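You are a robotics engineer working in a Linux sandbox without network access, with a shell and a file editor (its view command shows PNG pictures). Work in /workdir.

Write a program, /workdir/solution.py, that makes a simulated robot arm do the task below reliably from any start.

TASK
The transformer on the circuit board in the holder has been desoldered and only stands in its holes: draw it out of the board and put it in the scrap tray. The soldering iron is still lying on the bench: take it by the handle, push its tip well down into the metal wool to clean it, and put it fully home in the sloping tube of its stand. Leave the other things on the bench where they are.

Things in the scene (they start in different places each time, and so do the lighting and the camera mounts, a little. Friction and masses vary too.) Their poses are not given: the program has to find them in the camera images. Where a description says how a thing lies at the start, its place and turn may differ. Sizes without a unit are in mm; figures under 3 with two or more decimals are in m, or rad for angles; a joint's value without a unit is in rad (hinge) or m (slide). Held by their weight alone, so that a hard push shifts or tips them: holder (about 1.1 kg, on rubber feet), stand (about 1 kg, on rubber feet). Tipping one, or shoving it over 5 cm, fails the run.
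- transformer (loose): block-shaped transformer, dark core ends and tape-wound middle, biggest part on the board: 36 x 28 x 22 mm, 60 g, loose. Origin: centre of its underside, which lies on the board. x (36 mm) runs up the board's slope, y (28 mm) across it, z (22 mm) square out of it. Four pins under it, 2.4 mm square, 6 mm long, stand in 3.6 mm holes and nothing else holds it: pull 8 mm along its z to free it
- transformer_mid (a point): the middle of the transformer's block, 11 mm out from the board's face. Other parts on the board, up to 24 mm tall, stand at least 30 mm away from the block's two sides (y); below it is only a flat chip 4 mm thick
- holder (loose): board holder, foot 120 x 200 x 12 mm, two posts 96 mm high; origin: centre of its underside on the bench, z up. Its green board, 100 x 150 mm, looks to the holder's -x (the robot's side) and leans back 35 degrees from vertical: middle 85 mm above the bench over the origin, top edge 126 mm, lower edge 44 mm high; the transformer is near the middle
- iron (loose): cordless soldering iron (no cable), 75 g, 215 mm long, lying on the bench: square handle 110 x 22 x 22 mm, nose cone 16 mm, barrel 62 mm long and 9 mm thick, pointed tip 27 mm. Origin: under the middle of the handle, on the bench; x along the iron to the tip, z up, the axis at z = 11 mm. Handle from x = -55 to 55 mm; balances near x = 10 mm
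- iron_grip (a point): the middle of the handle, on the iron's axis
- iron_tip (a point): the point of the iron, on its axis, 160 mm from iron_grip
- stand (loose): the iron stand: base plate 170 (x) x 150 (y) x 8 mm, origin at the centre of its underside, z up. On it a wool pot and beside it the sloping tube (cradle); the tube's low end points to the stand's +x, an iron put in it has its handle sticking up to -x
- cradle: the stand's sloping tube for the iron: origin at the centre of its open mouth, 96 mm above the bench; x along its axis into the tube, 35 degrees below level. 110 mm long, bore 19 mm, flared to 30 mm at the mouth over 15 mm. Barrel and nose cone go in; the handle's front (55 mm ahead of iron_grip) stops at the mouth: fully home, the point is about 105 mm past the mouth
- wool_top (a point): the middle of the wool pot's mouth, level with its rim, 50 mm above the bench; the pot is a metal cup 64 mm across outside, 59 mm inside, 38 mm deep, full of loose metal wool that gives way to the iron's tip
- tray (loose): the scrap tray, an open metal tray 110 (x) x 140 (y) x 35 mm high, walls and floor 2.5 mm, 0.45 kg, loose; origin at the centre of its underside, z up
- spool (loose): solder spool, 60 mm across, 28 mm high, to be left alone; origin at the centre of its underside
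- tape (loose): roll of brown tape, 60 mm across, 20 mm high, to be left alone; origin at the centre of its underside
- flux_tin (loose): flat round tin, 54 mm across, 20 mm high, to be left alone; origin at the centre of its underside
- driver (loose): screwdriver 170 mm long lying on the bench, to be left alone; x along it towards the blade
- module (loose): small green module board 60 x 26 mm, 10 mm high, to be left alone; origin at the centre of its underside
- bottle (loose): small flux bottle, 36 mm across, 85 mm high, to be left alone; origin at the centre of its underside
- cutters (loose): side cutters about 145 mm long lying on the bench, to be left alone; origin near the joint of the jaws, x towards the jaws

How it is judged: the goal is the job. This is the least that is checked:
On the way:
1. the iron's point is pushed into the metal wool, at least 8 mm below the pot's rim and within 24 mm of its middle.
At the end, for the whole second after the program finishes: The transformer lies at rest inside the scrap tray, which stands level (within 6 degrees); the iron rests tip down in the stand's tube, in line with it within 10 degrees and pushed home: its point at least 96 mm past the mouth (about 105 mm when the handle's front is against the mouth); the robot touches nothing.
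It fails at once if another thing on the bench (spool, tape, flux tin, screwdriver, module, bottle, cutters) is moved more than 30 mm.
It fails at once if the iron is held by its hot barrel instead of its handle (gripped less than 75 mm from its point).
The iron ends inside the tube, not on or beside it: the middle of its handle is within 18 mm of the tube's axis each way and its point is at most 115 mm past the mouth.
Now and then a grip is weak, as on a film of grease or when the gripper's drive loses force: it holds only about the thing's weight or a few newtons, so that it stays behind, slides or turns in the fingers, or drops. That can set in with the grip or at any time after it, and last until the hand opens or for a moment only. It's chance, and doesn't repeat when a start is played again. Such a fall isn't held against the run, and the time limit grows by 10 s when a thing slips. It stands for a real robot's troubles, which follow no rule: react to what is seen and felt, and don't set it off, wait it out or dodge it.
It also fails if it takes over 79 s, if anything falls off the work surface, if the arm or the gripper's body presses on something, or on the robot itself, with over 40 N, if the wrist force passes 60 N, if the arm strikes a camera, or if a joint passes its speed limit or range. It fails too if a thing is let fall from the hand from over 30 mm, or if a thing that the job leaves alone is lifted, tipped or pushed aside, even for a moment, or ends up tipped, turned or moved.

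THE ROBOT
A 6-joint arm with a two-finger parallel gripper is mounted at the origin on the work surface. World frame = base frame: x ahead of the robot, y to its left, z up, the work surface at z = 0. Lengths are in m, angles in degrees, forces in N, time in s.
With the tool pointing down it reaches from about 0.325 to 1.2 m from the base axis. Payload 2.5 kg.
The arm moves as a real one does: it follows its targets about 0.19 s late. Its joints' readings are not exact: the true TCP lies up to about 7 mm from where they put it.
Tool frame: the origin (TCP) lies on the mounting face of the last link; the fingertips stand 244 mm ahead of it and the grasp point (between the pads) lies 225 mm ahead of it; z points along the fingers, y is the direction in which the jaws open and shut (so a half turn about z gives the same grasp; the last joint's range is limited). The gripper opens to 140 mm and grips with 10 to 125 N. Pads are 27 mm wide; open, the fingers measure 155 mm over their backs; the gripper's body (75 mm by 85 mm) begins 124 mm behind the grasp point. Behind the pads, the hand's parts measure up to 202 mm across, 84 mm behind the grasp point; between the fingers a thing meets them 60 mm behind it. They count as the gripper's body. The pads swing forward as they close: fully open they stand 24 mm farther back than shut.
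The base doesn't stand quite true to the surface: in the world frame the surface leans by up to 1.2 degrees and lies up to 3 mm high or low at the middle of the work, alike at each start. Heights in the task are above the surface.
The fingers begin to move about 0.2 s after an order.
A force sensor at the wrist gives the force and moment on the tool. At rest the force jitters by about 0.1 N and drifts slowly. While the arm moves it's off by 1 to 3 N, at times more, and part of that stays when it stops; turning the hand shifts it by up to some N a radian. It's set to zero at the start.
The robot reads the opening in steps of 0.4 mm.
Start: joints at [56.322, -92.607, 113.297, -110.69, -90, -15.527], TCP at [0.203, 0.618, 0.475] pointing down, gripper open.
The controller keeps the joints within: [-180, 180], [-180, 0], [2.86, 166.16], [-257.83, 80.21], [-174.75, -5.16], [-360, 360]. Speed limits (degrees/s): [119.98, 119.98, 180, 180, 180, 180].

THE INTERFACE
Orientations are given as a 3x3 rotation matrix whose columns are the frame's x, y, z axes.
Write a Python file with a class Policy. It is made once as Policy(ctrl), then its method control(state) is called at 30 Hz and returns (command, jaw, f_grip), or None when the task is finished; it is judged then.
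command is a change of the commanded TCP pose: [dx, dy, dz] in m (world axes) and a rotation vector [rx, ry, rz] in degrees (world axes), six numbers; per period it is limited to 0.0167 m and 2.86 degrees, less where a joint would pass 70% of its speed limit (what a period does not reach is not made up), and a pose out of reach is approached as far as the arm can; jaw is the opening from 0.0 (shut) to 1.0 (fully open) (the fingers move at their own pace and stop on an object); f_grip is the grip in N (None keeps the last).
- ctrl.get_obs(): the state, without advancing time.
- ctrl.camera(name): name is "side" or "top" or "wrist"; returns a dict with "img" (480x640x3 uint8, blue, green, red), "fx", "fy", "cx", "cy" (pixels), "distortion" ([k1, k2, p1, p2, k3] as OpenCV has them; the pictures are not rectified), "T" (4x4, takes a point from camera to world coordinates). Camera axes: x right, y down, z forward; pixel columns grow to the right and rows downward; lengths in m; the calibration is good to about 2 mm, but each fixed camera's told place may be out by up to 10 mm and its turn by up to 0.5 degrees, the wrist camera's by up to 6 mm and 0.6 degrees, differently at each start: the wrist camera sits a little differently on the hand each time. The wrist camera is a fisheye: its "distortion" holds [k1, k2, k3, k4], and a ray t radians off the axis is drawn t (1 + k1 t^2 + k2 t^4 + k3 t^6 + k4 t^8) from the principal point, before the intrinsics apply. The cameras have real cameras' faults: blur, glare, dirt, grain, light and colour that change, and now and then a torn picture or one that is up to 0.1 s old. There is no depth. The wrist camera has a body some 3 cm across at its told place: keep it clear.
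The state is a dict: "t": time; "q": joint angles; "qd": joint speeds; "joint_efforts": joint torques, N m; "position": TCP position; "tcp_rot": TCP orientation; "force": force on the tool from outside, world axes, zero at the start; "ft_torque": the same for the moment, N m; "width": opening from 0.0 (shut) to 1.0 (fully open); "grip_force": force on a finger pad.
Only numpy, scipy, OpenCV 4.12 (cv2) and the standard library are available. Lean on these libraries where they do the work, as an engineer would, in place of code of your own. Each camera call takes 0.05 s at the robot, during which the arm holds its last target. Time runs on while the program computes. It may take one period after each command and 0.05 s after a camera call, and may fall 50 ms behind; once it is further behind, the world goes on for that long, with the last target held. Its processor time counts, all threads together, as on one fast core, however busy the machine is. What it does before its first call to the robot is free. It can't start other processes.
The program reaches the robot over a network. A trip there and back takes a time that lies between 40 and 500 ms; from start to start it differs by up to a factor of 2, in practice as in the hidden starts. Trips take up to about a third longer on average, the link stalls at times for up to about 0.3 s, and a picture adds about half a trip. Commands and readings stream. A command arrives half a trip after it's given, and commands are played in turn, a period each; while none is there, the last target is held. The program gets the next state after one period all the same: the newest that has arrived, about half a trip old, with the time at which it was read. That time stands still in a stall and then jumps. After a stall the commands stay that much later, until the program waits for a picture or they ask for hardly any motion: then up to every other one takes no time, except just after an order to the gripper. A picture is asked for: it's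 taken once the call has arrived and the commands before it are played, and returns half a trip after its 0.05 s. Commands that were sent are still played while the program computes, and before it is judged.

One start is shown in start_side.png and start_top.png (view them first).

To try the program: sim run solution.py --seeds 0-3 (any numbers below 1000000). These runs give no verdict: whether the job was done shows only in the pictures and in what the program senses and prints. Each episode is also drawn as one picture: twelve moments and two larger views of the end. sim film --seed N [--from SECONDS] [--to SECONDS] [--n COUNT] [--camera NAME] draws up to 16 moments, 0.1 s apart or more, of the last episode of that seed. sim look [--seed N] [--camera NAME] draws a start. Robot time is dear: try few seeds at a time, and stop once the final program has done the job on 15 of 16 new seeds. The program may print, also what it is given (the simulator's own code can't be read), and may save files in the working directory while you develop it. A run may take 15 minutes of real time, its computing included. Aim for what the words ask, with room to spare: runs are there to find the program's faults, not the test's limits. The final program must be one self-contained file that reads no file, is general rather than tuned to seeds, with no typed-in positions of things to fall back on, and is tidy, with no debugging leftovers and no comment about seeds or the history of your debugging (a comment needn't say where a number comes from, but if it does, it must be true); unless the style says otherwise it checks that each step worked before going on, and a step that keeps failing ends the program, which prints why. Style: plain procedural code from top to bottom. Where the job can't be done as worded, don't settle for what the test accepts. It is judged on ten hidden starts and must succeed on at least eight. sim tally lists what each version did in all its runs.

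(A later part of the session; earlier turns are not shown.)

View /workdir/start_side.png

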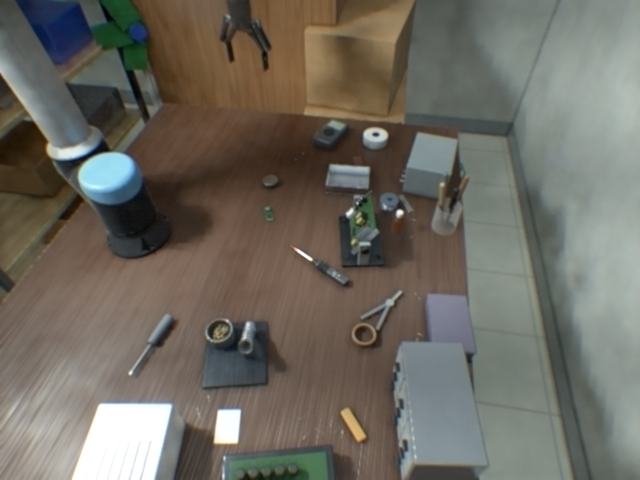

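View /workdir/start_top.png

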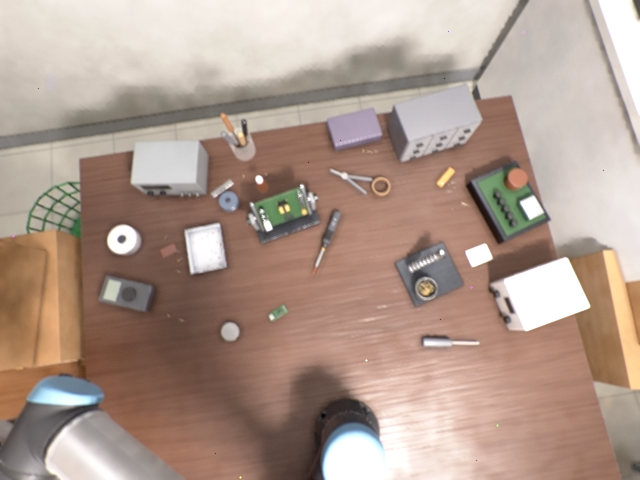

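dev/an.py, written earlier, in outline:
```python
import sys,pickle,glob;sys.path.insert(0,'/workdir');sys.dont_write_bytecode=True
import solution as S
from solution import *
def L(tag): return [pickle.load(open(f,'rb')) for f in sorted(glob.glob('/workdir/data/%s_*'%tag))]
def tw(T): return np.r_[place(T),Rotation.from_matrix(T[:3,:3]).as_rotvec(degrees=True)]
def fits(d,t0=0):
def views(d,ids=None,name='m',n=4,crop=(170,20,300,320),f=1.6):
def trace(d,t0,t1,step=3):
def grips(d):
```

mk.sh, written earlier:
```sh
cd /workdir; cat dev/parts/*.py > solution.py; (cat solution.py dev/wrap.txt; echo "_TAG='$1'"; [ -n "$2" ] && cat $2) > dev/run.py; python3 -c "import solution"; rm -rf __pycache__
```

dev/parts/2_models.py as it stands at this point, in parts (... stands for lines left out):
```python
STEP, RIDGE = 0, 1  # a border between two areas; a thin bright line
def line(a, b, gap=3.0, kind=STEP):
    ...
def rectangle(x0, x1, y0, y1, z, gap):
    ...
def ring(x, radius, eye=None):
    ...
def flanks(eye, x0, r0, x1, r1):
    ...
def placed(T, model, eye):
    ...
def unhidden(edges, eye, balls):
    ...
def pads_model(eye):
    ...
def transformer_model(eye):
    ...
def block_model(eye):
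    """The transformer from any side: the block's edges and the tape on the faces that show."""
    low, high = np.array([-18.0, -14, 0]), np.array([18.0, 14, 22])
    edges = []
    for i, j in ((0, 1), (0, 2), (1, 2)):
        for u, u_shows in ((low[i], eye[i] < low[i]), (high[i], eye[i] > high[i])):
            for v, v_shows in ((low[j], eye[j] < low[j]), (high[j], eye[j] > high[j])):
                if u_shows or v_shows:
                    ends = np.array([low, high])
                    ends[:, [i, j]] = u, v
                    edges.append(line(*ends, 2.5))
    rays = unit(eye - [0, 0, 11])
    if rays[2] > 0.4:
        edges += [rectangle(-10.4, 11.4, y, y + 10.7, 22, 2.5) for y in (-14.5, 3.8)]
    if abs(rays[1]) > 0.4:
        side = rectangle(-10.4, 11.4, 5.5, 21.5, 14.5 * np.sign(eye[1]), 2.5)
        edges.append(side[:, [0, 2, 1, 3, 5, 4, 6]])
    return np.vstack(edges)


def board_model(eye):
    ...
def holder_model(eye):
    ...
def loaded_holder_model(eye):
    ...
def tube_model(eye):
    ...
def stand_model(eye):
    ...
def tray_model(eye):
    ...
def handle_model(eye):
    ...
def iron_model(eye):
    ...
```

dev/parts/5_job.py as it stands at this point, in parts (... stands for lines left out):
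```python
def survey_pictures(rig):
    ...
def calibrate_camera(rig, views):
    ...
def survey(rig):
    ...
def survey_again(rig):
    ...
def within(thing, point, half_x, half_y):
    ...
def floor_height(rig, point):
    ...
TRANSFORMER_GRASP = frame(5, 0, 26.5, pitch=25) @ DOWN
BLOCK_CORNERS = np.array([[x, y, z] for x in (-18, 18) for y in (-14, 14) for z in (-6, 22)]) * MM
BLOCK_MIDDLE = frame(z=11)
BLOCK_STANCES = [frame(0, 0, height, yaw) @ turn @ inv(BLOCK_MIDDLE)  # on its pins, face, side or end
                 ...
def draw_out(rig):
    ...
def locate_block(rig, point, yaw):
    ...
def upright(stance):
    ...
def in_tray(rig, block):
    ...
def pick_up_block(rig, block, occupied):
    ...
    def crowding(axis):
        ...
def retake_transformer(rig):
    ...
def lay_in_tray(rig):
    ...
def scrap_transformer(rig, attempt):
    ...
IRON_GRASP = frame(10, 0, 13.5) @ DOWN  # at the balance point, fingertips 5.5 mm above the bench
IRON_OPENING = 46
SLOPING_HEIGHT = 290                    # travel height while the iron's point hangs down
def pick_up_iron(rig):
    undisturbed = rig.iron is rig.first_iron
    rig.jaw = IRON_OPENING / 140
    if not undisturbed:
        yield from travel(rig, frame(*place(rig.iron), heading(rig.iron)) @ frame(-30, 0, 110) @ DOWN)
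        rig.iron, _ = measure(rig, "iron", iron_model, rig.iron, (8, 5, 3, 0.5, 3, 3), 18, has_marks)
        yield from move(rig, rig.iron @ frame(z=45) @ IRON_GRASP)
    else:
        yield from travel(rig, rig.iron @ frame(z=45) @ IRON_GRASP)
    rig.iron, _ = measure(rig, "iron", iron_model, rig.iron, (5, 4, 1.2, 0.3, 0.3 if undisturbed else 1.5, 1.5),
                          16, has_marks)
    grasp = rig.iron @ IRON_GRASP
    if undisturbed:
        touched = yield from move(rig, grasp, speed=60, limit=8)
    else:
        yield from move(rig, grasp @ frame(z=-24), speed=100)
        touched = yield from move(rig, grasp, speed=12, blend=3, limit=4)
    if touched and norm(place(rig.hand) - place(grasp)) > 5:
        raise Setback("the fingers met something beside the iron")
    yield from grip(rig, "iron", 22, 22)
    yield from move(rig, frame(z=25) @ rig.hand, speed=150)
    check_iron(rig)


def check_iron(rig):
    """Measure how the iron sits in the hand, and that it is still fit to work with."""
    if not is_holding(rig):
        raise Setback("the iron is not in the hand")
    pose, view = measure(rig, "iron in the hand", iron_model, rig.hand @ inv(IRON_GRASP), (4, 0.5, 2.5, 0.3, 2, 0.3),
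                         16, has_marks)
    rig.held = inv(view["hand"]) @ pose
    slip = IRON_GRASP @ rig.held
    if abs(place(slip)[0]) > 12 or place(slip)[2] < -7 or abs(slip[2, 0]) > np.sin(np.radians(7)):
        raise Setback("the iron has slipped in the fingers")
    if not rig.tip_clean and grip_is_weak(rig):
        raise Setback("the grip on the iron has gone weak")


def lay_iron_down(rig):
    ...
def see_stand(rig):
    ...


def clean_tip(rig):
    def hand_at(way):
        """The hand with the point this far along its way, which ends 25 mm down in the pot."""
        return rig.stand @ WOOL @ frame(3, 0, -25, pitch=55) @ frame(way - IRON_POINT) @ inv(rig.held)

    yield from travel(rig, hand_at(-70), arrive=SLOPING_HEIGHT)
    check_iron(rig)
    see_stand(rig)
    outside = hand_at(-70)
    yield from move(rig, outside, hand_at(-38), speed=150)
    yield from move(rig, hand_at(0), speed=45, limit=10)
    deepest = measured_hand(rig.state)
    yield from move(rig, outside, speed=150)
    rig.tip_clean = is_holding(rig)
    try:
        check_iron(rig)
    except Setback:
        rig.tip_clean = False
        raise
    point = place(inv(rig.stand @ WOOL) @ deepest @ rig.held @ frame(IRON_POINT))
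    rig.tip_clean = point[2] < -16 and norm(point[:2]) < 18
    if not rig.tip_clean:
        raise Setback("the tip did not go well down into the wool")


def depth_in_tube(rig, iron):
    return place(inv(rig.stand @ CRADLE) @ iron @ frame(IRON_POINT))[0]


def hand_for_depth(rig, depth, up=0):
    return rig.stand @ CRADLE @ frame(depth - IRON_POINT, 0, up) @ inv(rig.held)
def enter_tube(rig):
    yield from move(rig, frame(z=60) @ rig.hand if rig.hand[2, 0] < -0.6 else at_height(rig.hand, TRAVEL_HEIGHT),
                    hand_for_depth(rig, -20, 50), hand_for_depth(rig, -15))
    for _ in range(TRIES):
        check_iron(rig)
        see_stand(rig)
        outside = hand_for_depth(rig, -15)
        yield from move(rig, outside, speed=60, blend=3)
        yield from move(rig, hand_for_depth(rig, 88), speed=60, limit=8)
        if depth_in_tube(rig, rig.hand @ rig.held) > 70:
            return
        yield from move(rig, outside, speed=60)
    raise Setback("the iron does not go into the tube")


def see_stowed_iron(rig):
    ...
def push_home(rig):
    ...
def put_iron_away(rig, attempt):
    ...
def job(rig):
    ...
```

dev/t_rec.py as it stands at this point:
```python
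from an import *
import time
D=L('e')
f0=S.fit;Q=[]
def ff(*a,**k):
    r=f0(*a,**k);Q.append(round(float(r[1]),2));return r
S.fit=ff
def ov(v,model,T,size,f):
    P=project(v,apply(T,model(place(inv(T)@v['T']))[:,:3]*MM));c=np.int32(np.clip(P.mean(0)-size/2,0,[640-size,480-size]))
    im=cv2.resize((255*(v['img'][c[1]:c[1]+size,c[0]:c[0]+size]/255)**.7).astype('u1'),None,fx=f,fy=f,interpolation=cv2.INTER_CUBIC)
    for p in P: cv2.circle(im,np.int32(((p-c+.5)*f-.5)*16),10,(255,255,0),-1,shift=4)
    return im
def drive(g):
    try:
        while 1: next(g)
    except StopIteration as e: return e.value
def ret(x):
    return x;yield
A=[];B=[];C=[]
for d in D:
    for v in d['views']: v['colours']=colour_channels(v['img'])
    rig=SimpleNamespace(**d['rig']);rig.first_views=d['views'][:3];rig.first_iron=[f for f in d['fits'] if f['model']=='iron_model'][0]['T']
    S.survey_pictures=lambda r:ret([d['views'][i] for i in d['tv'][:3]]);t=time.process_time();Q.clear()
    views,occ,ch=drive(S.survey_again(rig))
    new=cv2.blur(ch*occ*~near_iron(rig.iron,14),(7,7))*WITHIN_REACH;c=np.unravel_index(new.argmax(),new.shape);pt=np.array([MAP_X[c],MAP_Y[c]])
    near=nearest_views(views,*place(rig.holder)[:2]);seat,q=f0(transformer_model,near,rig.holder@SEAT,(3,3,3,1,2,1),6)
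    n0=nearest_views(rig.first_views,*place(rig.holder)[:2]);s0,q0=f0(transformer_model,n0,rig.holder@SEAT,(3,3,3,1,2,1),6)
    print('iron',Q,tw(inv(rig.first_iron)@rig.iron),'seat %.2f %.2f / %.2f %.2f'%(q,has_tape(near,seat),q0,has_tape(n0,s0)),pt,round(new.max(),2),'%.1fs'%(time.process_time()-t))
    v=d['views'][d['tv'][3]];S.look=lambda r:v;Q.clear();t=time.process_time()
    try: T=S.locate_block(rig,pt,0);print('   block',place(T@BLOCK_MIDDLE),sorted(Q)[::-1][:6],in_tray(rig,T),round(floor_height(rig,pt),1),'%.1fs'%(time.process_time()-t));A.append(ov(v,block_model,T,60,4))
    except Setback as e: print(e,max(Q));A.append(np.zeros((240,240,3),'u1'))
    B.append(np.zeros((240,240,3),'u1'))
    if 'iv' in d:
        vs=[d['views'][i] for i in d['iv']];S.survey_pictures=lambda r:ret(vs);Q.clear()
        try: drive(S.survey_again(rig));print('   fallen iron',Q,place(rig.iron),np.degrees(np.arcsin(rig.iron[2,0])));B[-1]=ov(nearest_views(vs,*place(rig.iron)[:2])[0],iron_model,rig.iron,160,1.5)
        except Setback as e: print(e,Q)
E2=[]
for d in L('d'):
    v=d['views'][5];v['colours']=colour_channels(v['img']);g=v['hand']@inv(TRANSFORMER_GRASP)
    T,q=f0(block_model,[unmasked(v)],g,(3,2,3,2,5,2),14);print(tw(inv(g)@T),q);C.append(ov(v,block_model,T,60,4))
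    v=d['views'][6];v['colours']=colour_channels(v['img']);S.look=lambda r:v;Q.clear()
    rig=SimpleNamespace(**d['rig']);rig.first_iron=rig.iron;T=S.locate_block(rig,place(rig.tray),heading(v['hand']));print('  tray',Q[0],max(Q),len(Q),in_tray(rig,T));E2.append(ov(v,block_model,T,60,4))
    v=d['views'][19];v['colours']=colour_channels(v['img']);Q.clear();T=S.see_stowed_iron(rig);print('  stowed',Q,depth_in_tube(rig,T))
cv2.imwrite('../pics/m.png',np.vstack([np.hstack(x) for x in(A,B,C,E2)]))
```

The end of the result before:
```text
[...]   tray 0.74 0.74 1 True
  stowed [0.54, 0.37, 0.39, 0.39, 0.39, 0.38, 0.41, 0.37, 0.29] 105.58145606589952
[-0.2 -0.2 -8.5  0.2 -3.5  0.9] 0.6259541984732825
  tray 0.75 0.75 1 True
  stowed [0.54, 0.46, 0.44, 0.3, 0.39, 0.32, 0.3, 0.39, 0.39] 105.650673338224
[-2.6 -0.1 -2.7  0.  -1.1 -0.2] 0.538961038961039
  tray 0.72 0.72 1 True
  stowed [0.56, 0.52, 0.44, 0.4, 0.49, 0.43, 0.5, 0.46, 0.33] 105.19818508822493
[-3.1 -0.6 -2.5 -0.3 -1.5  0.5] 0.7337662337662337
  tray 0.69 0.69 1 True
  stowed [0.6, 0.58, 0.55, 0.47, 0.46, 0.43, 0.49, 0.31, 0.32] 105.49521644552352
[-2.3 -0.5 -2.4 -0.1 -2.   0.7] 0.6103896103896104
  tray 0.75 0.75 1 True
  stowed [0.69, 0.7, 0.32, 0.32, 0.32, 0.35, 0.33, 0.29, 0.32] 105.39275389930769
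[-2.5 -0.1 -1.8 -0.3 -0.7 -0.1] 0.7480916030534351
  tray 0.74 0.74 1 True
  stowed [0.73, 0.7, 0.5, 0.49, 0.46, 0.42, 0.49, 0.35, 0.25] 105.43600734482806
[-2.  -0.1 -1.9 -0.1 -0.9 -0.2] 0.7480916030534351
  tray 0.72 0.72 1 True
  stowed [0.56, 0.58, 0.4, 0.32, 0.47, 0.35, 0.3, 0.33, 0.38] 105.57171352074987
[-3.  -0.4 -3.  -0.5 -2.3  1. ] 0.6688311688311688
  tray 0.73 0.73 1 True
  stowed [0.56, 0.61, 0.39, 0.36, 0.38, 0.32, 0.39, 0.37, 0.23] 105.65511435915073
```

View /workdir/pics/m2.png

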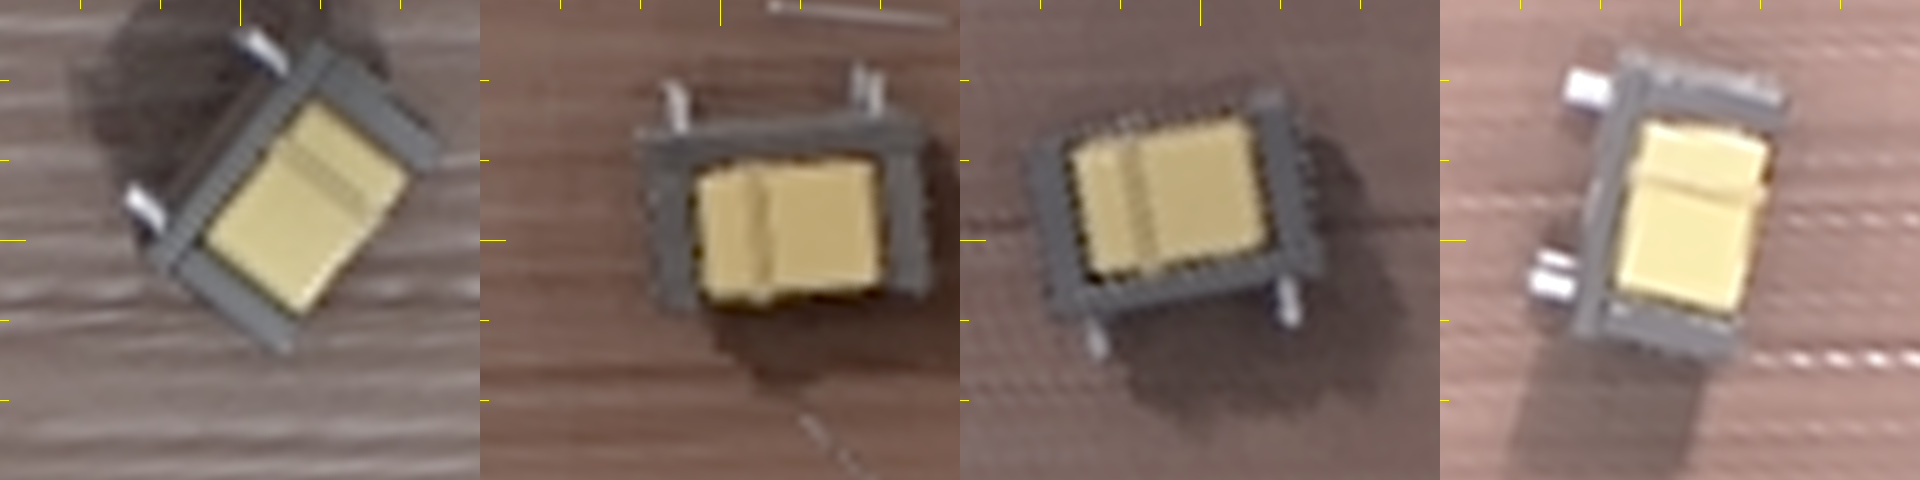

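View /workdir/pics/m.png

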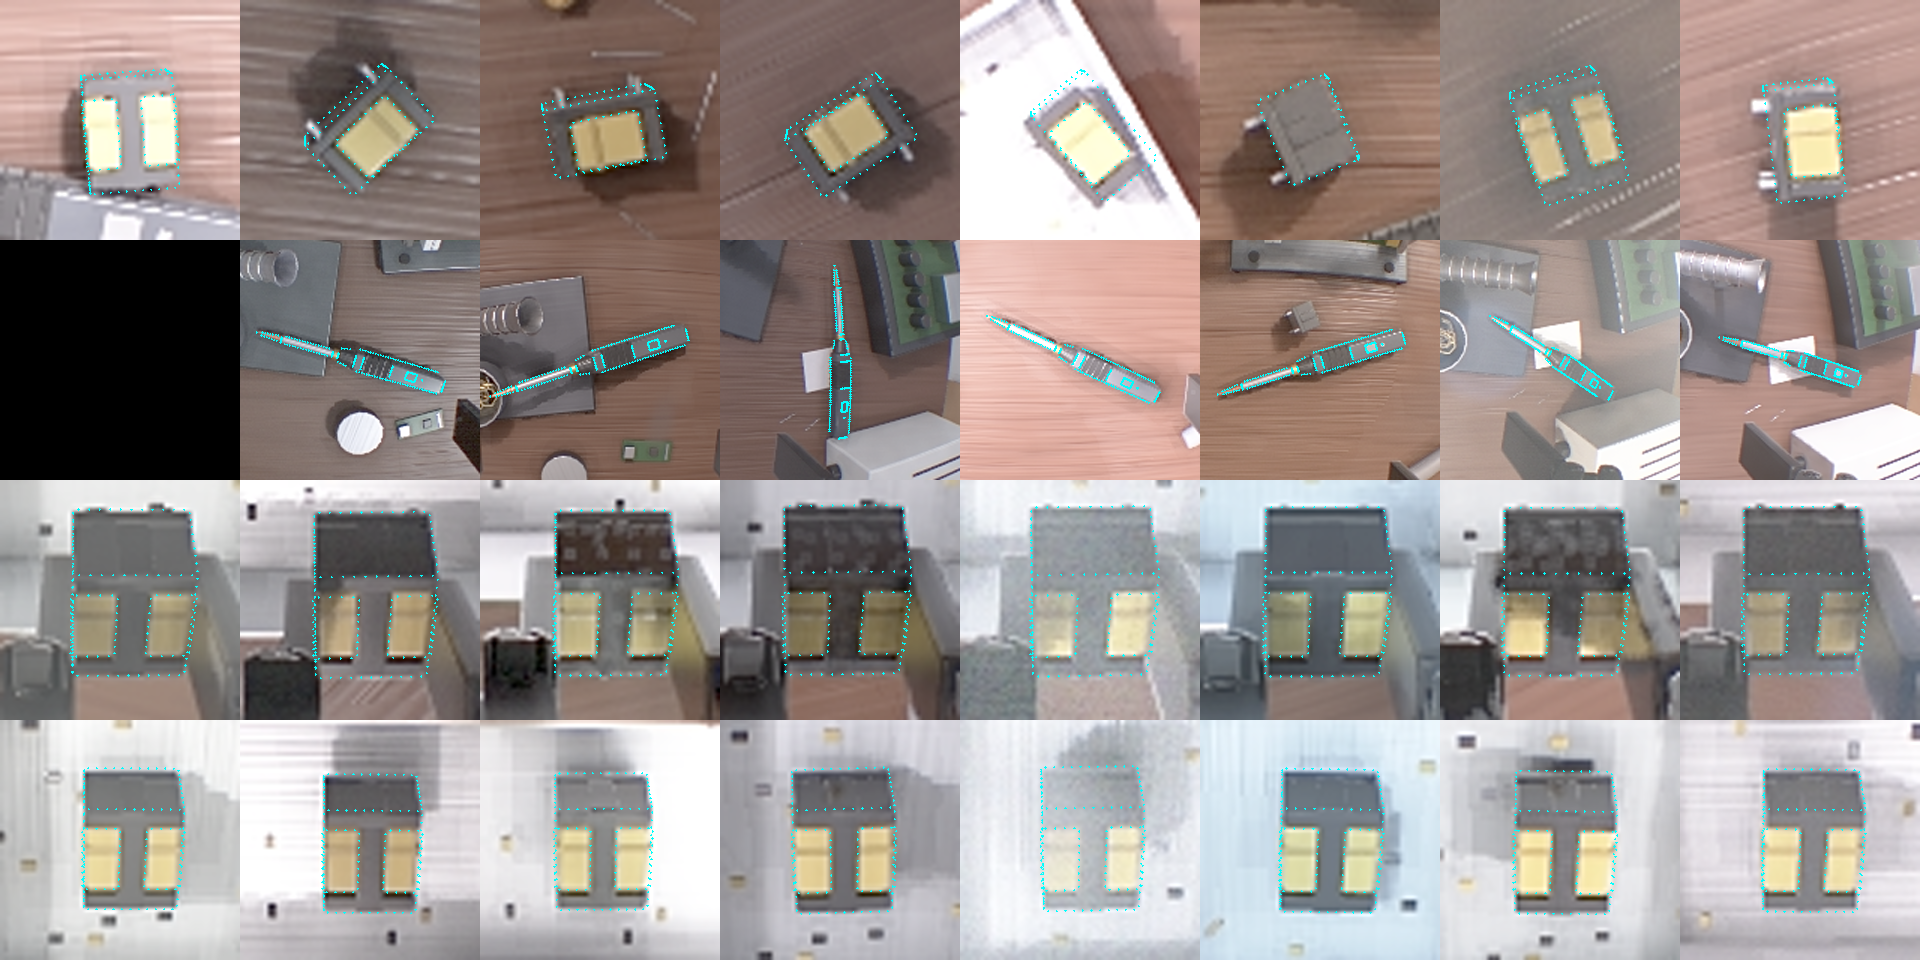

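```bash
cd /workdir/dev; python3 - <<'E'
p='parts/2_models.py';s=open(p).read()
s=s.replace('np.array([-18.0, -14, 0]), np.array([18.0, 14, 22])','np.array([-17.2, -14, 0]), np.array([17.2, 14, 22])');open(p,'w').write(s)
p='parts/5_job.py';s=open(p).read()
s=s.replace('''    if not rig.tip_clean and grip_is_weak(rig):
        raise Setback("the grip on the iron has gone weak")
''','''

def check_grip(rig):
    if grip_is_weak(rig):
        raise Setback("the grip on the iron has gone weak")
''')
s=s.replace('''    yield from move(rig, frame(z=25) @ rig.hand, speed=150)
    check_iron(rig)
''','''    yield from move(rig, frame(z=25) @ rig.hand, speed=150)
    check_iron(rig)
    check_grip(rig)
''')
s=s.replace('''arrive=SLOPING_HEIGHT)
    check_iron(rig)
''','''arrive=SLOPING_HEIGHT)
    check_iron(rig)
    check_grip(rig)
''')
a=s.index('    rig.tip_clean = is_holding');b=s.index('def depth_in_tube')
s=s[:a]+'''    check_iron(rig)
    point = place(inv(rig.stand @ WOOL) @ deepest @ rig.held @ frame(IRON_POINT))
    if point[2] > -16 or norm(point[:2]) > 18:
        raise Setback("the tip did not go well down into the wool")
    rig.tip_clean = True


'''+s[b:]
s=s.replace('''frame(z=60) @ rig.hand if rig.hand[2, 0] < -0.6 else at_height(rig.hand, TRAVEL_HEIGHT),
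                    hand_for_depth''','at_height(rig.hand, SLOPING_HEIGHT), hand_for_depth')
open(p,'w').write(s)
E
cat > inj1.txt <<'E'
import random
_rnd=random.Random(_tm.time_ns());_I=dict(at=None,left=0,jaw=.3,used=False)
def _inject(rig,state,out):
    if _I['at'] is not None and len(_D['log'])>=_I['at']: _I['at']=None;_I['left']=_I['n']
    if _I['left']>0 and rig.jaw==0: _I['left']-=1;return out[0],_I['jaw'],out[2]
    _I['left']=0
    return out
def _hook(name,lo,hi,jaw=.3,n=14):
    f=globals()[name]
    def g(*a,**k):
        if not _I['used']:
            d=_rnd.uniform(lo,hi);_I.update(used=True,at=len(_D['log'])+int(d*30),jaw=jaw,n=n);print('inject',name,'%.1f'%d,jaw,n)
        return f(*a,**k)
    globals()[name]=g
E
(cat inj1.txt; echo "_hook(*_rnd.choice([('lay_in_tray',0,.6),('draw_out',4.0,5.2)]))") > /tmp/i.txt; sh mk.sh f /tmp/i.txt; cd ..; sim run dev/run.py --seeds 30-35 | grep -v drawn
cd dev;  (cat inj1.txt; echo "_hook(*_rnd.choice([('clean_tip',0,6),('enter_tube',0,4)]))") > /tmp/i.txt; sh mk.sh g /tmp/i.txt; cd ..; sim run dev/run.py --seeds 36-41 | grep -v drawn
cd dev; python3 -c "
from an import *
R=[]
for tag in 'defg':
  for d in L(tag):
    V=d['views']
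    for a,b in zip(V,V[1:]):
      if a['t']==b['t']:
        x=[cv2.GaussianBlur(v['img'].astype('f4').mean(2),(0,0),1) for v in(a,b)];x=[y/y.mean() for y in x];e=np.abs(x[0]-x[1]).mean(1);R.append((e.max()/np.median(e),a,b))
R.sort(key=lambda r:-r[0]);print(len(R),np.array([r[0] for r in R[:12]]))
cv2.imwrite('../pics/m.png',np.vstack([np.hstack([r[k]['img'] for r in R[:3]]) for k in(1,2)]))"
```

View /workdir/pics/m.png

```text
seed 30: ran (46.18 s, 6.65 s of it while the program computed)
  peaks (forces smoothed over 0.04 s; joint_speed as a share of its limit): {'wrist_N': 4.86, 'joint_speed': 0.5}
  printed:
    inject lay_in_tray 0.2 0.3 14
    Setback: the transformer fell on the way to the tray
    Setback: the transformer is not where it should be
    Setback: the transformer is not where it should be
    Setback: the transformer is not where it should be
    Giving up after 4 tries: the transformer is not where it should be
    survey@0.2 draw_out@5.4 lay_in_tray@12.8 end@43.3
seed 31: ran (66.14 s, 5.31 s of it while the program computed)
  peaks (forces smoothed over 0.04 s; joint_speed as a share of its limit): {'wrist_N': 9.46, 'joint_speed': 0.51}
  printed:
    inject lay_in_tray 0.4 0.3 14
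    Setback: the transformer fell on the way to the tray
    Setback: the fingers have no good grip on the transformer
    Setback: the fingers have no good grip on the transformer
    Setback: the fingers have no good grip on the transformer
    Giving up after 4 tries: the fingers have no good grip on the transformer
    survey@0.2 draw_out@5.3 lay_in_tray@13.1 end@64.7
seed 32: stopped at 23.31 s: the force at the wrist passed 60 N (23.31 s, 2.77 s of it while the program computed)
  peaks (forces smoothed over 0.04 s; joint_speed as a share of its limit): {'wrist_N': 67.49, 'joint_speed': 0.49}
  printed:
    inject draw_out 4.5 0.3 14
    Setback: the transformer did not come with the hand
seed 33: ran (43.84 s, 6.68 s of it while the program computed)
  peaks (forces smoothed over 0.04 s; joint_speed as a share of its limit): {'wrist_N': 4.86, 'joint_speed': 0.5}
  printed:
    inject lay_in_tray 0.2 0.3 14
    Setback: the transformer fell on the way to the tray
    Setback: the transformer is not where it should be
    Setback: the transformer is not where it should be
    Setback: the transformer is not where it should be
    Giving up after 4 tries: the transformer is not where it should be
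    survey@0.1 draw_out@5.1 lay_in_tray@12.5 end@41.2
seed 34: stopped at 48.13 s: the arm or the gripper's body pressed on something with over 40 N (48.13 s, 3.28 s of it while the program computed)
  peaks (forces smoothed over 0.04 s; joint_speed as a share of its limit): {'wrist_N': 74.04, 'joint_speed': 0.6}
  printed:
    inject lay_in_tray 0.5 0.3 14
    Setback: the transformer fell on the way to the tray
seed 35: stopped at 24.07 s: the force at the wrist passed 60 N (24.07 s, 2.77 s of it while the program computed)
  peaks (forces smoothed over 0.04 s; joint_speed as a share of its limit): {'wrist_N': 60.56, 'joint_speed': 0.57}
  printed:
    inject draw_out 4.3 0.3 14
    Setback: the transformer did not come with the hand
6 run
seed 36: ran (60.14 s, 2.44 s of it while the program computed)
  peaks (forces smoothed over 0.04 s; joint_speed as a share of its limit): {'wrist_N': 4.92, 'joint_speed': 0.6}
  printed:
    Setback: the iron is not in the hand
    inject enter_tube 1.5 0.3 14
    Done: the transformer is in the tray and the cleaned iron is home in its stand
    survey@0.2 draw_out@5.5 lay_in_tray@13.1 pick_up_iron@18.7 pick_up_iron@31.1 clean_tip@40.5 end@58.2
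seed 37: ran (56.4 s, 2.38 s of it while the program computed)
  peaks (forces smoothed over 0.04 s; joint_speed as a share of its limit): {'wrist_N': 5.96, 'joint_speed': 0.5}
  printed:
    inject enter_tube 0.3 0.3 14
    Setback: the iron is not in the hand
    Done: the transformer is in the tray and the cleaned iron is home in its stand
    survey@0.1 draw_out@5.1 lay_in_tray@12.4 pick_up_iron@17.6 clean_tip@23.1 pick_up_iron@37.3 end@54.4
seed 38: stopped at 37.26 s: the force at the wrist passed 60 N (37.26 s, 2.33 s of it while the program computed)
  peaks (forces smoothed over 0.04 s; joint_speed as a share of its limit): {'wrist_N': 61.05, 'joint_speed': 0.6}
  printed:
    inject clean_tip 1.0 0.3 14
    Setback: the iron is not in the hand
seed 39: ran (64.23 s, 5.09 s of it while the program computed)
  peaks (forces smoothed over 0.04 s; joint_speed as a share of its limit): {'wrist_N': 5.6, 'joint_speed': 0.51}
  printed:
    inject enter_tube 2.4 0.3 14
    Setback: the iron is not fully home
    Setback: the fingers have no good grip on the iron
    Setback: the iron is not to be seen
    Setback: the iron is not to be seen
    Setback: the iron is not to be seen
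    Giving up after 4 tries: the iron is not to be seen
    survey@0.2 draw_out@5.2 lay_in_tray@12.6 pick_up_iron@18.2 clean_tip@24.2 end@61.7
seed 40: ran (74.13 s, 2.52 s of it while the program computed)
  peaks (forces smoothed over 0.04 s; joint_speed as a share of its limit): {'wrist_N': 29.33, 'joint_speed': 0.58}
  printed:
    inject clean_tip 3.8 0.3 14
    Setback: the iron is not in the hand
    Setback: the iron is not fully home
    Setback: the iron is not fully home
    Done: the transformer is in the tray and the cleaned iron is home in its stand
    survey@0.2 draw_out@5.6 lay_in_tray@13.5 pick_up_iron@19.1 clean_tip@25.0 pick_up_iron@37.9 clean_tip@46.9 end@72.1
seed 41: ran (67.49 s, 4.38 s of it while the program computed)
  peaks (forces smoothed over 0.04 s; joint_speed as a share of its limit): {'wrist_N': 6.1, 'joint_speed': 0.6}
  printed:
    inject enter_tube 3.1 0.3 14
    Setback: the iron is not fully home
    Setback: the fingers have no good grip on the iron
    Setback: the iron is not to be seen
    Setback: the iron is not to be seen
    Setback: the iron is not to be seen
    Giving up after 4 tries: the iron is not to be seen
    survey@0.2 draw_out@5.6 lay_in_tray@13.2 pick_up_iron@18.7 clean_tip@25.2 end@64.9
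6 run
96 [24.2 12.1  9.1  9.   3.8  3.6  3.5  3.5  3.4  3.3  3.1  2.9]
```

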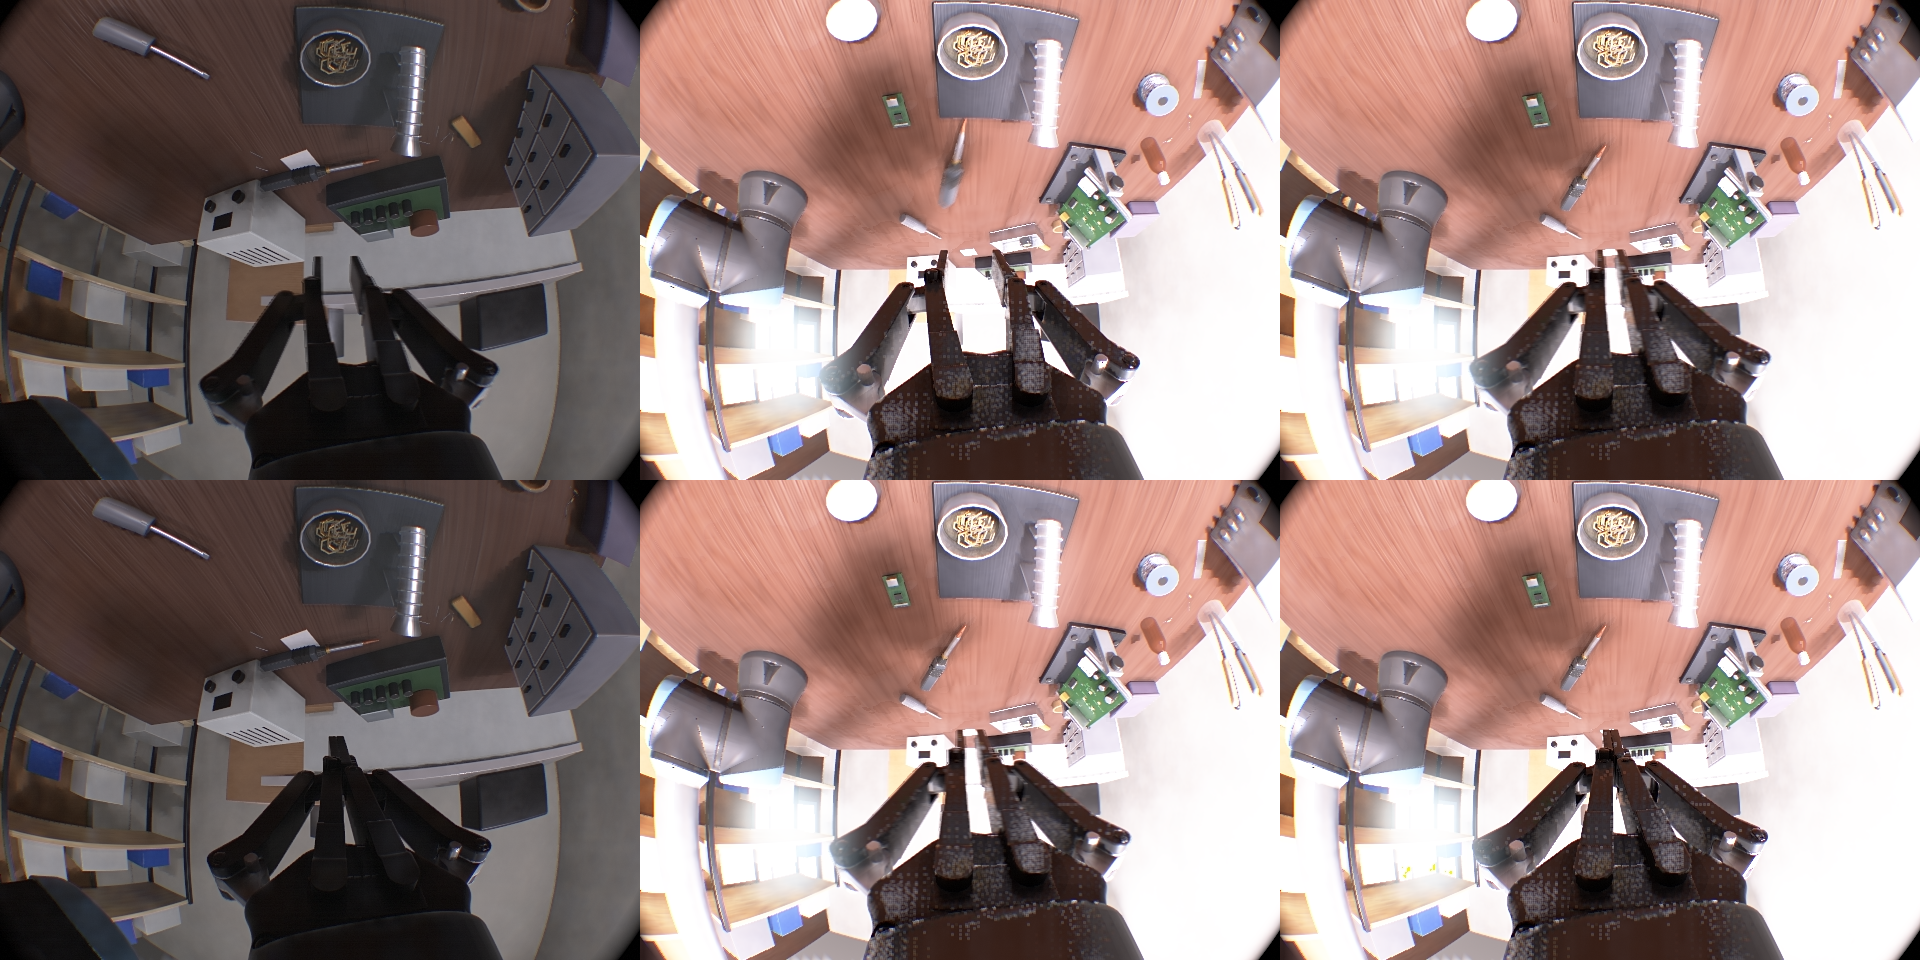

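```bash
cd /workdir/dev; python3 -c "
from an import *
D=L('f');ims=[]
for k,d in enumerate(D):
  print('==',k,[(round(e[0],1),e[1]) for e in d['ev']]);grips(d)
  F=d['fits']=[f for i,f in enumerate(d['fits']) if f['by']!='locate_block' or f['q']==max(g['q'] for g in d['fits'] if g['ids']==f['ids'])]
  fits(d,10 if k!=99 else 0) if k in(0,1,2,3) else None
  ids=[f['ids'][-1] for f in F if f['by']=='locate_block'] or [len(d['views'])-1]
  views(d,ids[:1],'_',1,(170,80,300,260),2);ims.append(cv2.imread('../pics/_.png'))
cv2.imwrite('../pics/m.png',np.vstack([np.hstack(ims[:3]),np.hstack(ims[3:])]))" | cut -c1-260; cd ..; ls pics | grep film | tail -14
```

View /workdir/pics/m.png

```text
== 0 [(0.2, 'survey'), (5.3, 'draw_out'), (10.7, 'grip'), (13.1, 'lay_in_tray'), (29.9, 'grip'), (30.5, 'open_hand'), (46.6, 'grip'), (47.2, 'open_hand'), (63.6, 'grip'), (64.2, 'open_hand')]
10.7:w50 g0 11.0:w42 g0 11.1:w34 g0 11.1:w28 g3 11.1:w27 g23 13.9:w29 g0 13.9:w37 g0 14.0:w41 g0 14.4:w32 g0 14.4:w24 g0 14.5:w15 g0 14.5:w1 g0 29.9:w44 g0 30.2:w38 g0 30.2:w34 g0 30.3:w22 g0 30.3:w12 g14 30.4:w3 g2 30.4:w0 g3 46.6:w44 g0 47.0:w38 g0 47.0:w32 
 20.6 iron_model           find         [6, 7]       q=0.62 [429.1  -0.5  11.9] [ 1.1  0.4  0.9 -0.1  0.1  0.3]
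 20.6 iron_model           find         [6, 7]       q=0.62 [429.1  -0.5  12. ] [ 0.8  0.4 -5.8 -0.1  5.9  0.3]
 20.6 iron_model           find         [6, 7]       q=0.45 [429.3  -2.2  16.5] [  1.5  -0.6 -11.5   0.    6.6  -2. ]
 20.6 iron_model           find         [6, 7]       q=0.43 [429.2  -3.1  19.3] [  0.9  -1.4 -15.7  -0.    6.7  -2. ]
 20.6 transformer_model    retake_transformer [6, 5]       q=0.26 [674.4  97.   88.2] [-5.8  5.1  0.8 -0.3 -1.1 -0. ]
 23.8 block_model          locate_block [8]          q=0.63 [471.2 347.7  21.2] [ 0.   2.3  1.5  3.5  0.3 -0. ]
 23.8 block_model          locate_block [8]          q=0.63 [488.9 360.7  21.1] [ 0.  -1.  -1.5  3.8 -0.3  0. ]
 37.1 iron_model           find         [10, 11]     q=0.63 [429.   -0.5  11.8] [ 1.   0.4  0.8 -0.   0.3  0.3]
 37.1 iron_model           find         [10, 11]     q=0.63 [429.   -0.5  11.9] [ 0.8  0.4 -5.9 -0.   6.2  0.3]
 37.1 iron_model           find         [10, 11]     q=0.43 [429.5  -1.   14. ] [  0.1   0.3 -13.7  -0.1   9.3   1.4]
 37.1 iron_model           find         [10, 11]     q=0.41 [429.   -3.4  20.1] [  1.1  -1.7 -14.9  -0.    7.3  -1.8]
 37.1 transformer_model    retake_transformer [10, 9]      q=0.28 [674.   96.9  87.8] [-6.4  5.1  0.8 -0.3 -0.9 -0. ]
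 40.3 block_model          locate_block [12]         q=0.61 [480.4 358.7  21.2] [ 0.1  1.4  3.5 -2.1  0.1 -0. ]
 40.3 block_model          locate_block [12]         q=0.61 [500.8 367.   21.2] [ 0.1 -2.1 -3.5 -1.9 -0.1  0. ]
 53.9 iron_model           find         [14, 15]     q=0.62 [428.9  -0.5  12. ] [ 1.   0.2  1.  -0.1  0.3  0.3]
 53.9 iron_model           find         [14, 15]     q=0.63 [429.   -0.6  12.3] [ 0.8  0.3 -5.6 -0.1  6.   0.3]
 53.9 iron_model           find         [14, 15]     q=0.49 [429.5  -1.   13.8] [  0.    0.4 -13.9  -0.    8.5  -0.2]
 53.9 iron_model           find         [14, 15]     q=0.41 [429.1  -3.1  19.5] [  0.9  -1.4 -15.5  -0.    7.1  -2.1]
 53.9 transformer_model    retake_transformer [14, 13]     q=0.32 [673.8  97.2  88. ] [-6.3  5.5  1.1 -0.3 -1.1 -0.1]
 57.1 block_model          locate_block [16]         q=0.53 [492.9 365.9  21.2] [ 0.   5.5  1.2  7.5  0.3 -0.1]
== 1 [(0.2, 'survey'), (5.6, 'draw_out'), (10.9, 'grip')]
10.9:w50 g0 11.3:w44 g0 11.3:w34 g0 11.4:w27 g23 11.6:w27 g9 11.7:w28 g4 12.0:w27 g27 12.7:w27 g13 12.8:w35 g0 12.8:w41 g0 13.2:w34 g0 13.3:w30 g0 13.3:w17 g0 13.3:w9 g0 13.4:w2 g0
 19.0 iron_model           find         [6, 7]       q=0.50 [ 458.8 -114.4   12.7] [ 3.1 -0.9  1.7 -0.2  0.9 -2. ]
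 19.0 iron_model           find         [6, 7]       q=0.42 [ 458.7 -115.3   10.2] [ 1.9 -1.4 -7.8 -0.1  5.1 -1.6]
 19.0 iron_model           find         [6, 7]       q=0.43 [ 459.1 -112.2   16.5] [  3.7   0.5 -12.1  -0.    9.6  -1.6]
 19.0 iron_model           find         [6, 7]       q=0.30 [ 462.1 -112.7   21.4] [  4.9  -2.  -14.6   0.    7.7   0.2]
 19.0 transformer_model    retake_transformer [6, 5]       q=0.32 [692.4  80.4  90.6] [-5.6  0.5  3.1 -0.1 -0.6 -0. ]
 22.0 block_model          locate_block [8]          q=0.51 [728.6 100.7  35.6] [ 3.2  4.7  0.1 -0.  -0.4  3.2]
== 2 [(0.1, 'survey'), (5.1, 'draw_out'), (10.2, 'grip'), (12.5, 'lay_in_tray')]
10.2:w50 g0 10.6:w44 g0 10.6:w36 g0 10.6:w28 g3 10.7:w27 g23 13.1:w35 g0 13.1:w40 g0 13.5:w36 g0 13.6:w28 g0 13.6:w20 g0 13.6:w12 g0 13.7:w3 g0 13.7:w0 g0
 19.7 iron_model           find         [6, 7]       q=0.50 [495.3   2.   13.9] [ 1.9  1.   2.9  0.1  0.  -1.4]
 19.7 iron_model           find         [6, 7]       q=0.52 [495.3   1.8  14.6] [ 1.6  1.  -3.4  0.   6.  -1.4]
 19.7 iron_model           find         [6, 7]       q=0.38 [495.9   3.4  19.2] [ 2.9  0.7 -9.1 -0.   3.2 -1.8]
 19.7 iron_model           find         [6, 7]       q=0.35 [496.2   3.9  22.7] [  2.5   0.5 -12.7   0.    1.   -3.7]
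 19.7 transformer_model    retake_transformer [6, 5]       q=0.27 [651.4  49.1  89.3] [-5.9 -1.3  3.6  0.1 -1.6 -0.1]
 22.4 block_model          locate_block [8]          q=0.47 [684.   71.7  31.5] [-0.1  1.7 14.6 -0.9 -0.3  0.2]
 22.4 block_model          locate_block [8]          q=0.47 [665.3  78.1  31.6] [ -0.1  -2.  -12.5  -1.3  -0.2  -0.2]
 22.4 block_model          locate_block [9]          q=0.38 [687.9  81.3  27.6] [-9.1  0.1 12.7 -0.3 -2.6  0.1]
 29.0 iron_model           find         [11, 12]     q=0.48 [495.5   2.   13.5] [ 1.9  0.8  2.5 -0.   0.9 -1.3]
 29.0 iron_model           find         [11, 12]     q=0.50 [495.4   1.8  14.2] [ 1.6  0.9 -3.7  0.   6.8 -1.3]
 29.0 iron_model           find         [11, 12]     q=0.36 [496.6   3.9  19.7] [ 3.6  0.1 -8.8 -0.   2.2 -4. ]
 29.0 iron_model           find         [11, 12]     q=0.37 [496.3   3.6  20.5] [  1.8   0.3 -14.7   0.1   3.   -4.2]
 29.0 transformer_model    retake_transformer [11, 10]     q=0.36 [652.8  56.6  89.7] [-6.2  6.2  4.5 -0.3 -0.9  0.1]
 31.7 block_model          locate_block [13]         q=0.53 [665.8  79.8  31.6] [ -0.1  -0.2 -12.5  -1.9  -0.2  -0.1]
 31.7 block_model          locate_block [14]         q=0.48 [665.8  79.6  31.5] [ -0.   -0.4 -12.4  -1.9  -0.2  -0.1]
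 38.5 iron_model           find         [16, 17]     q=0.50 [495.5   2.   13.6] [ 1.8  0.9  2.6 -0.   0.2 -1.3]
 38.5 iron_model           find         [16, 17]     q=0.53 [495.4   2.   14.1] [ 1.8  0.9 -3.9  0.   5.7 -1.4]
 38.5 iron_model           find         [16, 17]     q=0.33 [496.3   2.9  14.8] [  1.4   0.2 -13.3  -0.    5.9  -3.5]
 38.5 iron_model           find         [16, 17]     q=0.34 [496.7   3.6  20. ] [  1.7  -0.  -15.2   0.    3.1  -3.9]
 38.5 transformer_model    retake_transformer [16, 15]     q=0.25 [651.6  49.3  90.1] [-5.2 -1.   4.   0.1 -1.5 -0. ]
 41.2 block_model          locate_block [18]         q=0.50 [688.7  80.8  27.5] [-8.8  0.  11.8 -0.  -5.4  0.1]
 41.2 block_model          locate_block [19]         q=0.48 [686.7  73.2  31.6] [-0.1 -0.7 12.6 -1.5  0.1  0.1]
== 3 [(0.2, 'survey'), (5.4, 'draw_out'), (10.4, 'grip'), (12.8, 'lay_in_tray')]
10.4:w50 g0 10.8:w42 g0 10.8:w34 g0 10.8:w28 g3 10.9:w27 g23 13.3:w28 g9 13.3:w33 g0 13.4:w41 g0 13.8:w36 g0 13.8:w28 g0 13.9:w20 g0 13.9:w13 g0 13.9:w2 g0
 21.6 iron_model           find         [5, 6]       q=0.63 [544.5 168.9  14.7] [-1.   0.2  3.7  0.1  1.9 -0.5]
 21.6 iron_model           find         [5, 6]       q=0.60 [544.4 168.9  14.9] [-1.   0.2 -2.8  0.1  7.5 -0.5]
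 21.6 iron_model           find         [5, 6]       q=0.46 [543.9 166.8  17.1] [  0.3   0.2 -10.6   0.1   9.8  -0.5]
 21.6 iron_model           find         [5, 6]       q=0.38 [543.9 166.6  17.3] [ -1.2   0.3 -17.2   0.1   9.1  -0.3]
 21.6 transformer_model    retake_transformer [6, 7]       q=0.54 [649.5 -42.7  88.7] [-2.6 -4.2 -0.9  0.2 -0.4  0. ]
 24.1 block_model          locate_block [8]          q=0.65 [655.9 -50.8  31. ] [-0.2  6.9  7.2 -2.8 -0.1 -0.1]
 24.1 block_model          locate_block [9]          q=0.59 [661.1 -58.3  30.9] [-0.  10.2  1.  -4.5  0.1  0. ]
 31.1 iron_model           find         [10, 11]     q=0.64 [544.1 169.1  14.5] [-1.1 -0.2  3.5  0.   1.5 -0.6]
 31.1 iron_model           find         [10, 11]     q=0.65 [544.2 169.   14.5] [-1.  -0.1 -3.1  0.   7.4 -0.5]
 31.1 iron_model           find         [10, 11]     q=0.46 [544.  167.1  16.6] [ -0.1   0.2 -11.    0.   10.7  -0.1]
 31.1 iron_model           find         [10, 11]     q=0.46 [543.7 166.9  17. ] [ -1.5   0.  -17.4   0.    9.7  -0.3]
 31.1 transformer_model    retake_transformer [11, 12]     q=0.51 [649.7 -42.9  87.6] [-3.4 -4.4 -1.7  0.1 -0.  -0. ]
 33.5 block_model          locate_block [13]         q=0.57 [657.2 -56.1  31. ] [-0.1  8.4  1.9 -4.  -0.   0. ]
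 33.5 block_model          locate_block [14]         q=0.64 [655.2 -42.2  34.8] [ 0.9 -5.   0.1  0.5 -0.1  2.1]
 40.8 iron_model           find         [15, 16]     q=0.53 [544.4 168.7  14.8] [-0.8  0.2  3.8  0.1  1.8 -0.5]
 40.8 iron_model           find         [15, 16]     q=0.52 [544.5 168.7  14.9] [-0.8  0.3 -2.8  0.1  7.4 -0.5]
 40.8 iron_model           find         [15, 16]     q=0.41 [544.1 167.1  17.6] [  0.2   0.3 -10.    0.    9.9  -0.2]
 40.8 iron_model           find         [15, 16]     q=0.30 [542.5 166.3  21.2] [  0.4  -1.  -13.6   0.    6.1   0.7]
 40.8 transformer_model    retake_transformer [16, 17]     q=0.57 [649.4 -42.9  87.4] [-3.7 -4.5 -1.5  0.1 -0.2 -0.1]
 43.3 block_model          locate_block [18]         q=0.53 [655.5 -41.9  34.8] [ 1.3 -4.8  0.1  0.4 -0.   1.7]
 43.3 block_model          locate_block [19]         q=0.53 [653.8 -51.4  19. ] [-8.4  4.9  0.1  0.4 -0.1 -3.9]
== 4 [(0.1, 'survey'), (5.3, 'draw_out'), (10.3, 'grip'), (12.6, 'lay_in_tray'), (29.0, 'grip'), (29.5, 'lay_in_tray'), (33.5, 'open_hand'), (34.7, 'pick_up_iron')]
10.3:w50 g0 10.7:w46 g0 10.7:w36 g0 10.7:w28 g3 10.8:w27 g23 13.4:w31 g0 13.4:w40 g0 13.9:w36 g0 13.9:w28 g0 13.9:w20 g0 14.0:w12 g0 14.0:w5 g0 14.0:w0 g0 29.0:w44 g7 29.3:w44 g3 29.3:w40 g6 29.4:w31 g10 29.4:w27 g27 29.7:w27 g22
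== 5 [(0.2, 'survey'), (5.6, 'draw_out'), (10.8, 'grip')]
10.8:w50 g0 11.2:w46 g0 11.2:w34 g0 11.2:w28 g3 11.3:w27 g23 12.7:w33 g0 12.7:w41 g0 13.1:w34 g0 13.2:w26 g0 13.2:w20 g0 13.2:w12 g0 13.3:w2 g0
film_37_26.png
film_37_27.png
film_43_30.png
film_43_31.png
film_43_32.png
film_43_33.png
film_43_34.png
film_43_35.png
film_49_36.png
film_49_37.png
film_49_38.png
film_49_39.png
film_49_40.png
film_49_41.png
```

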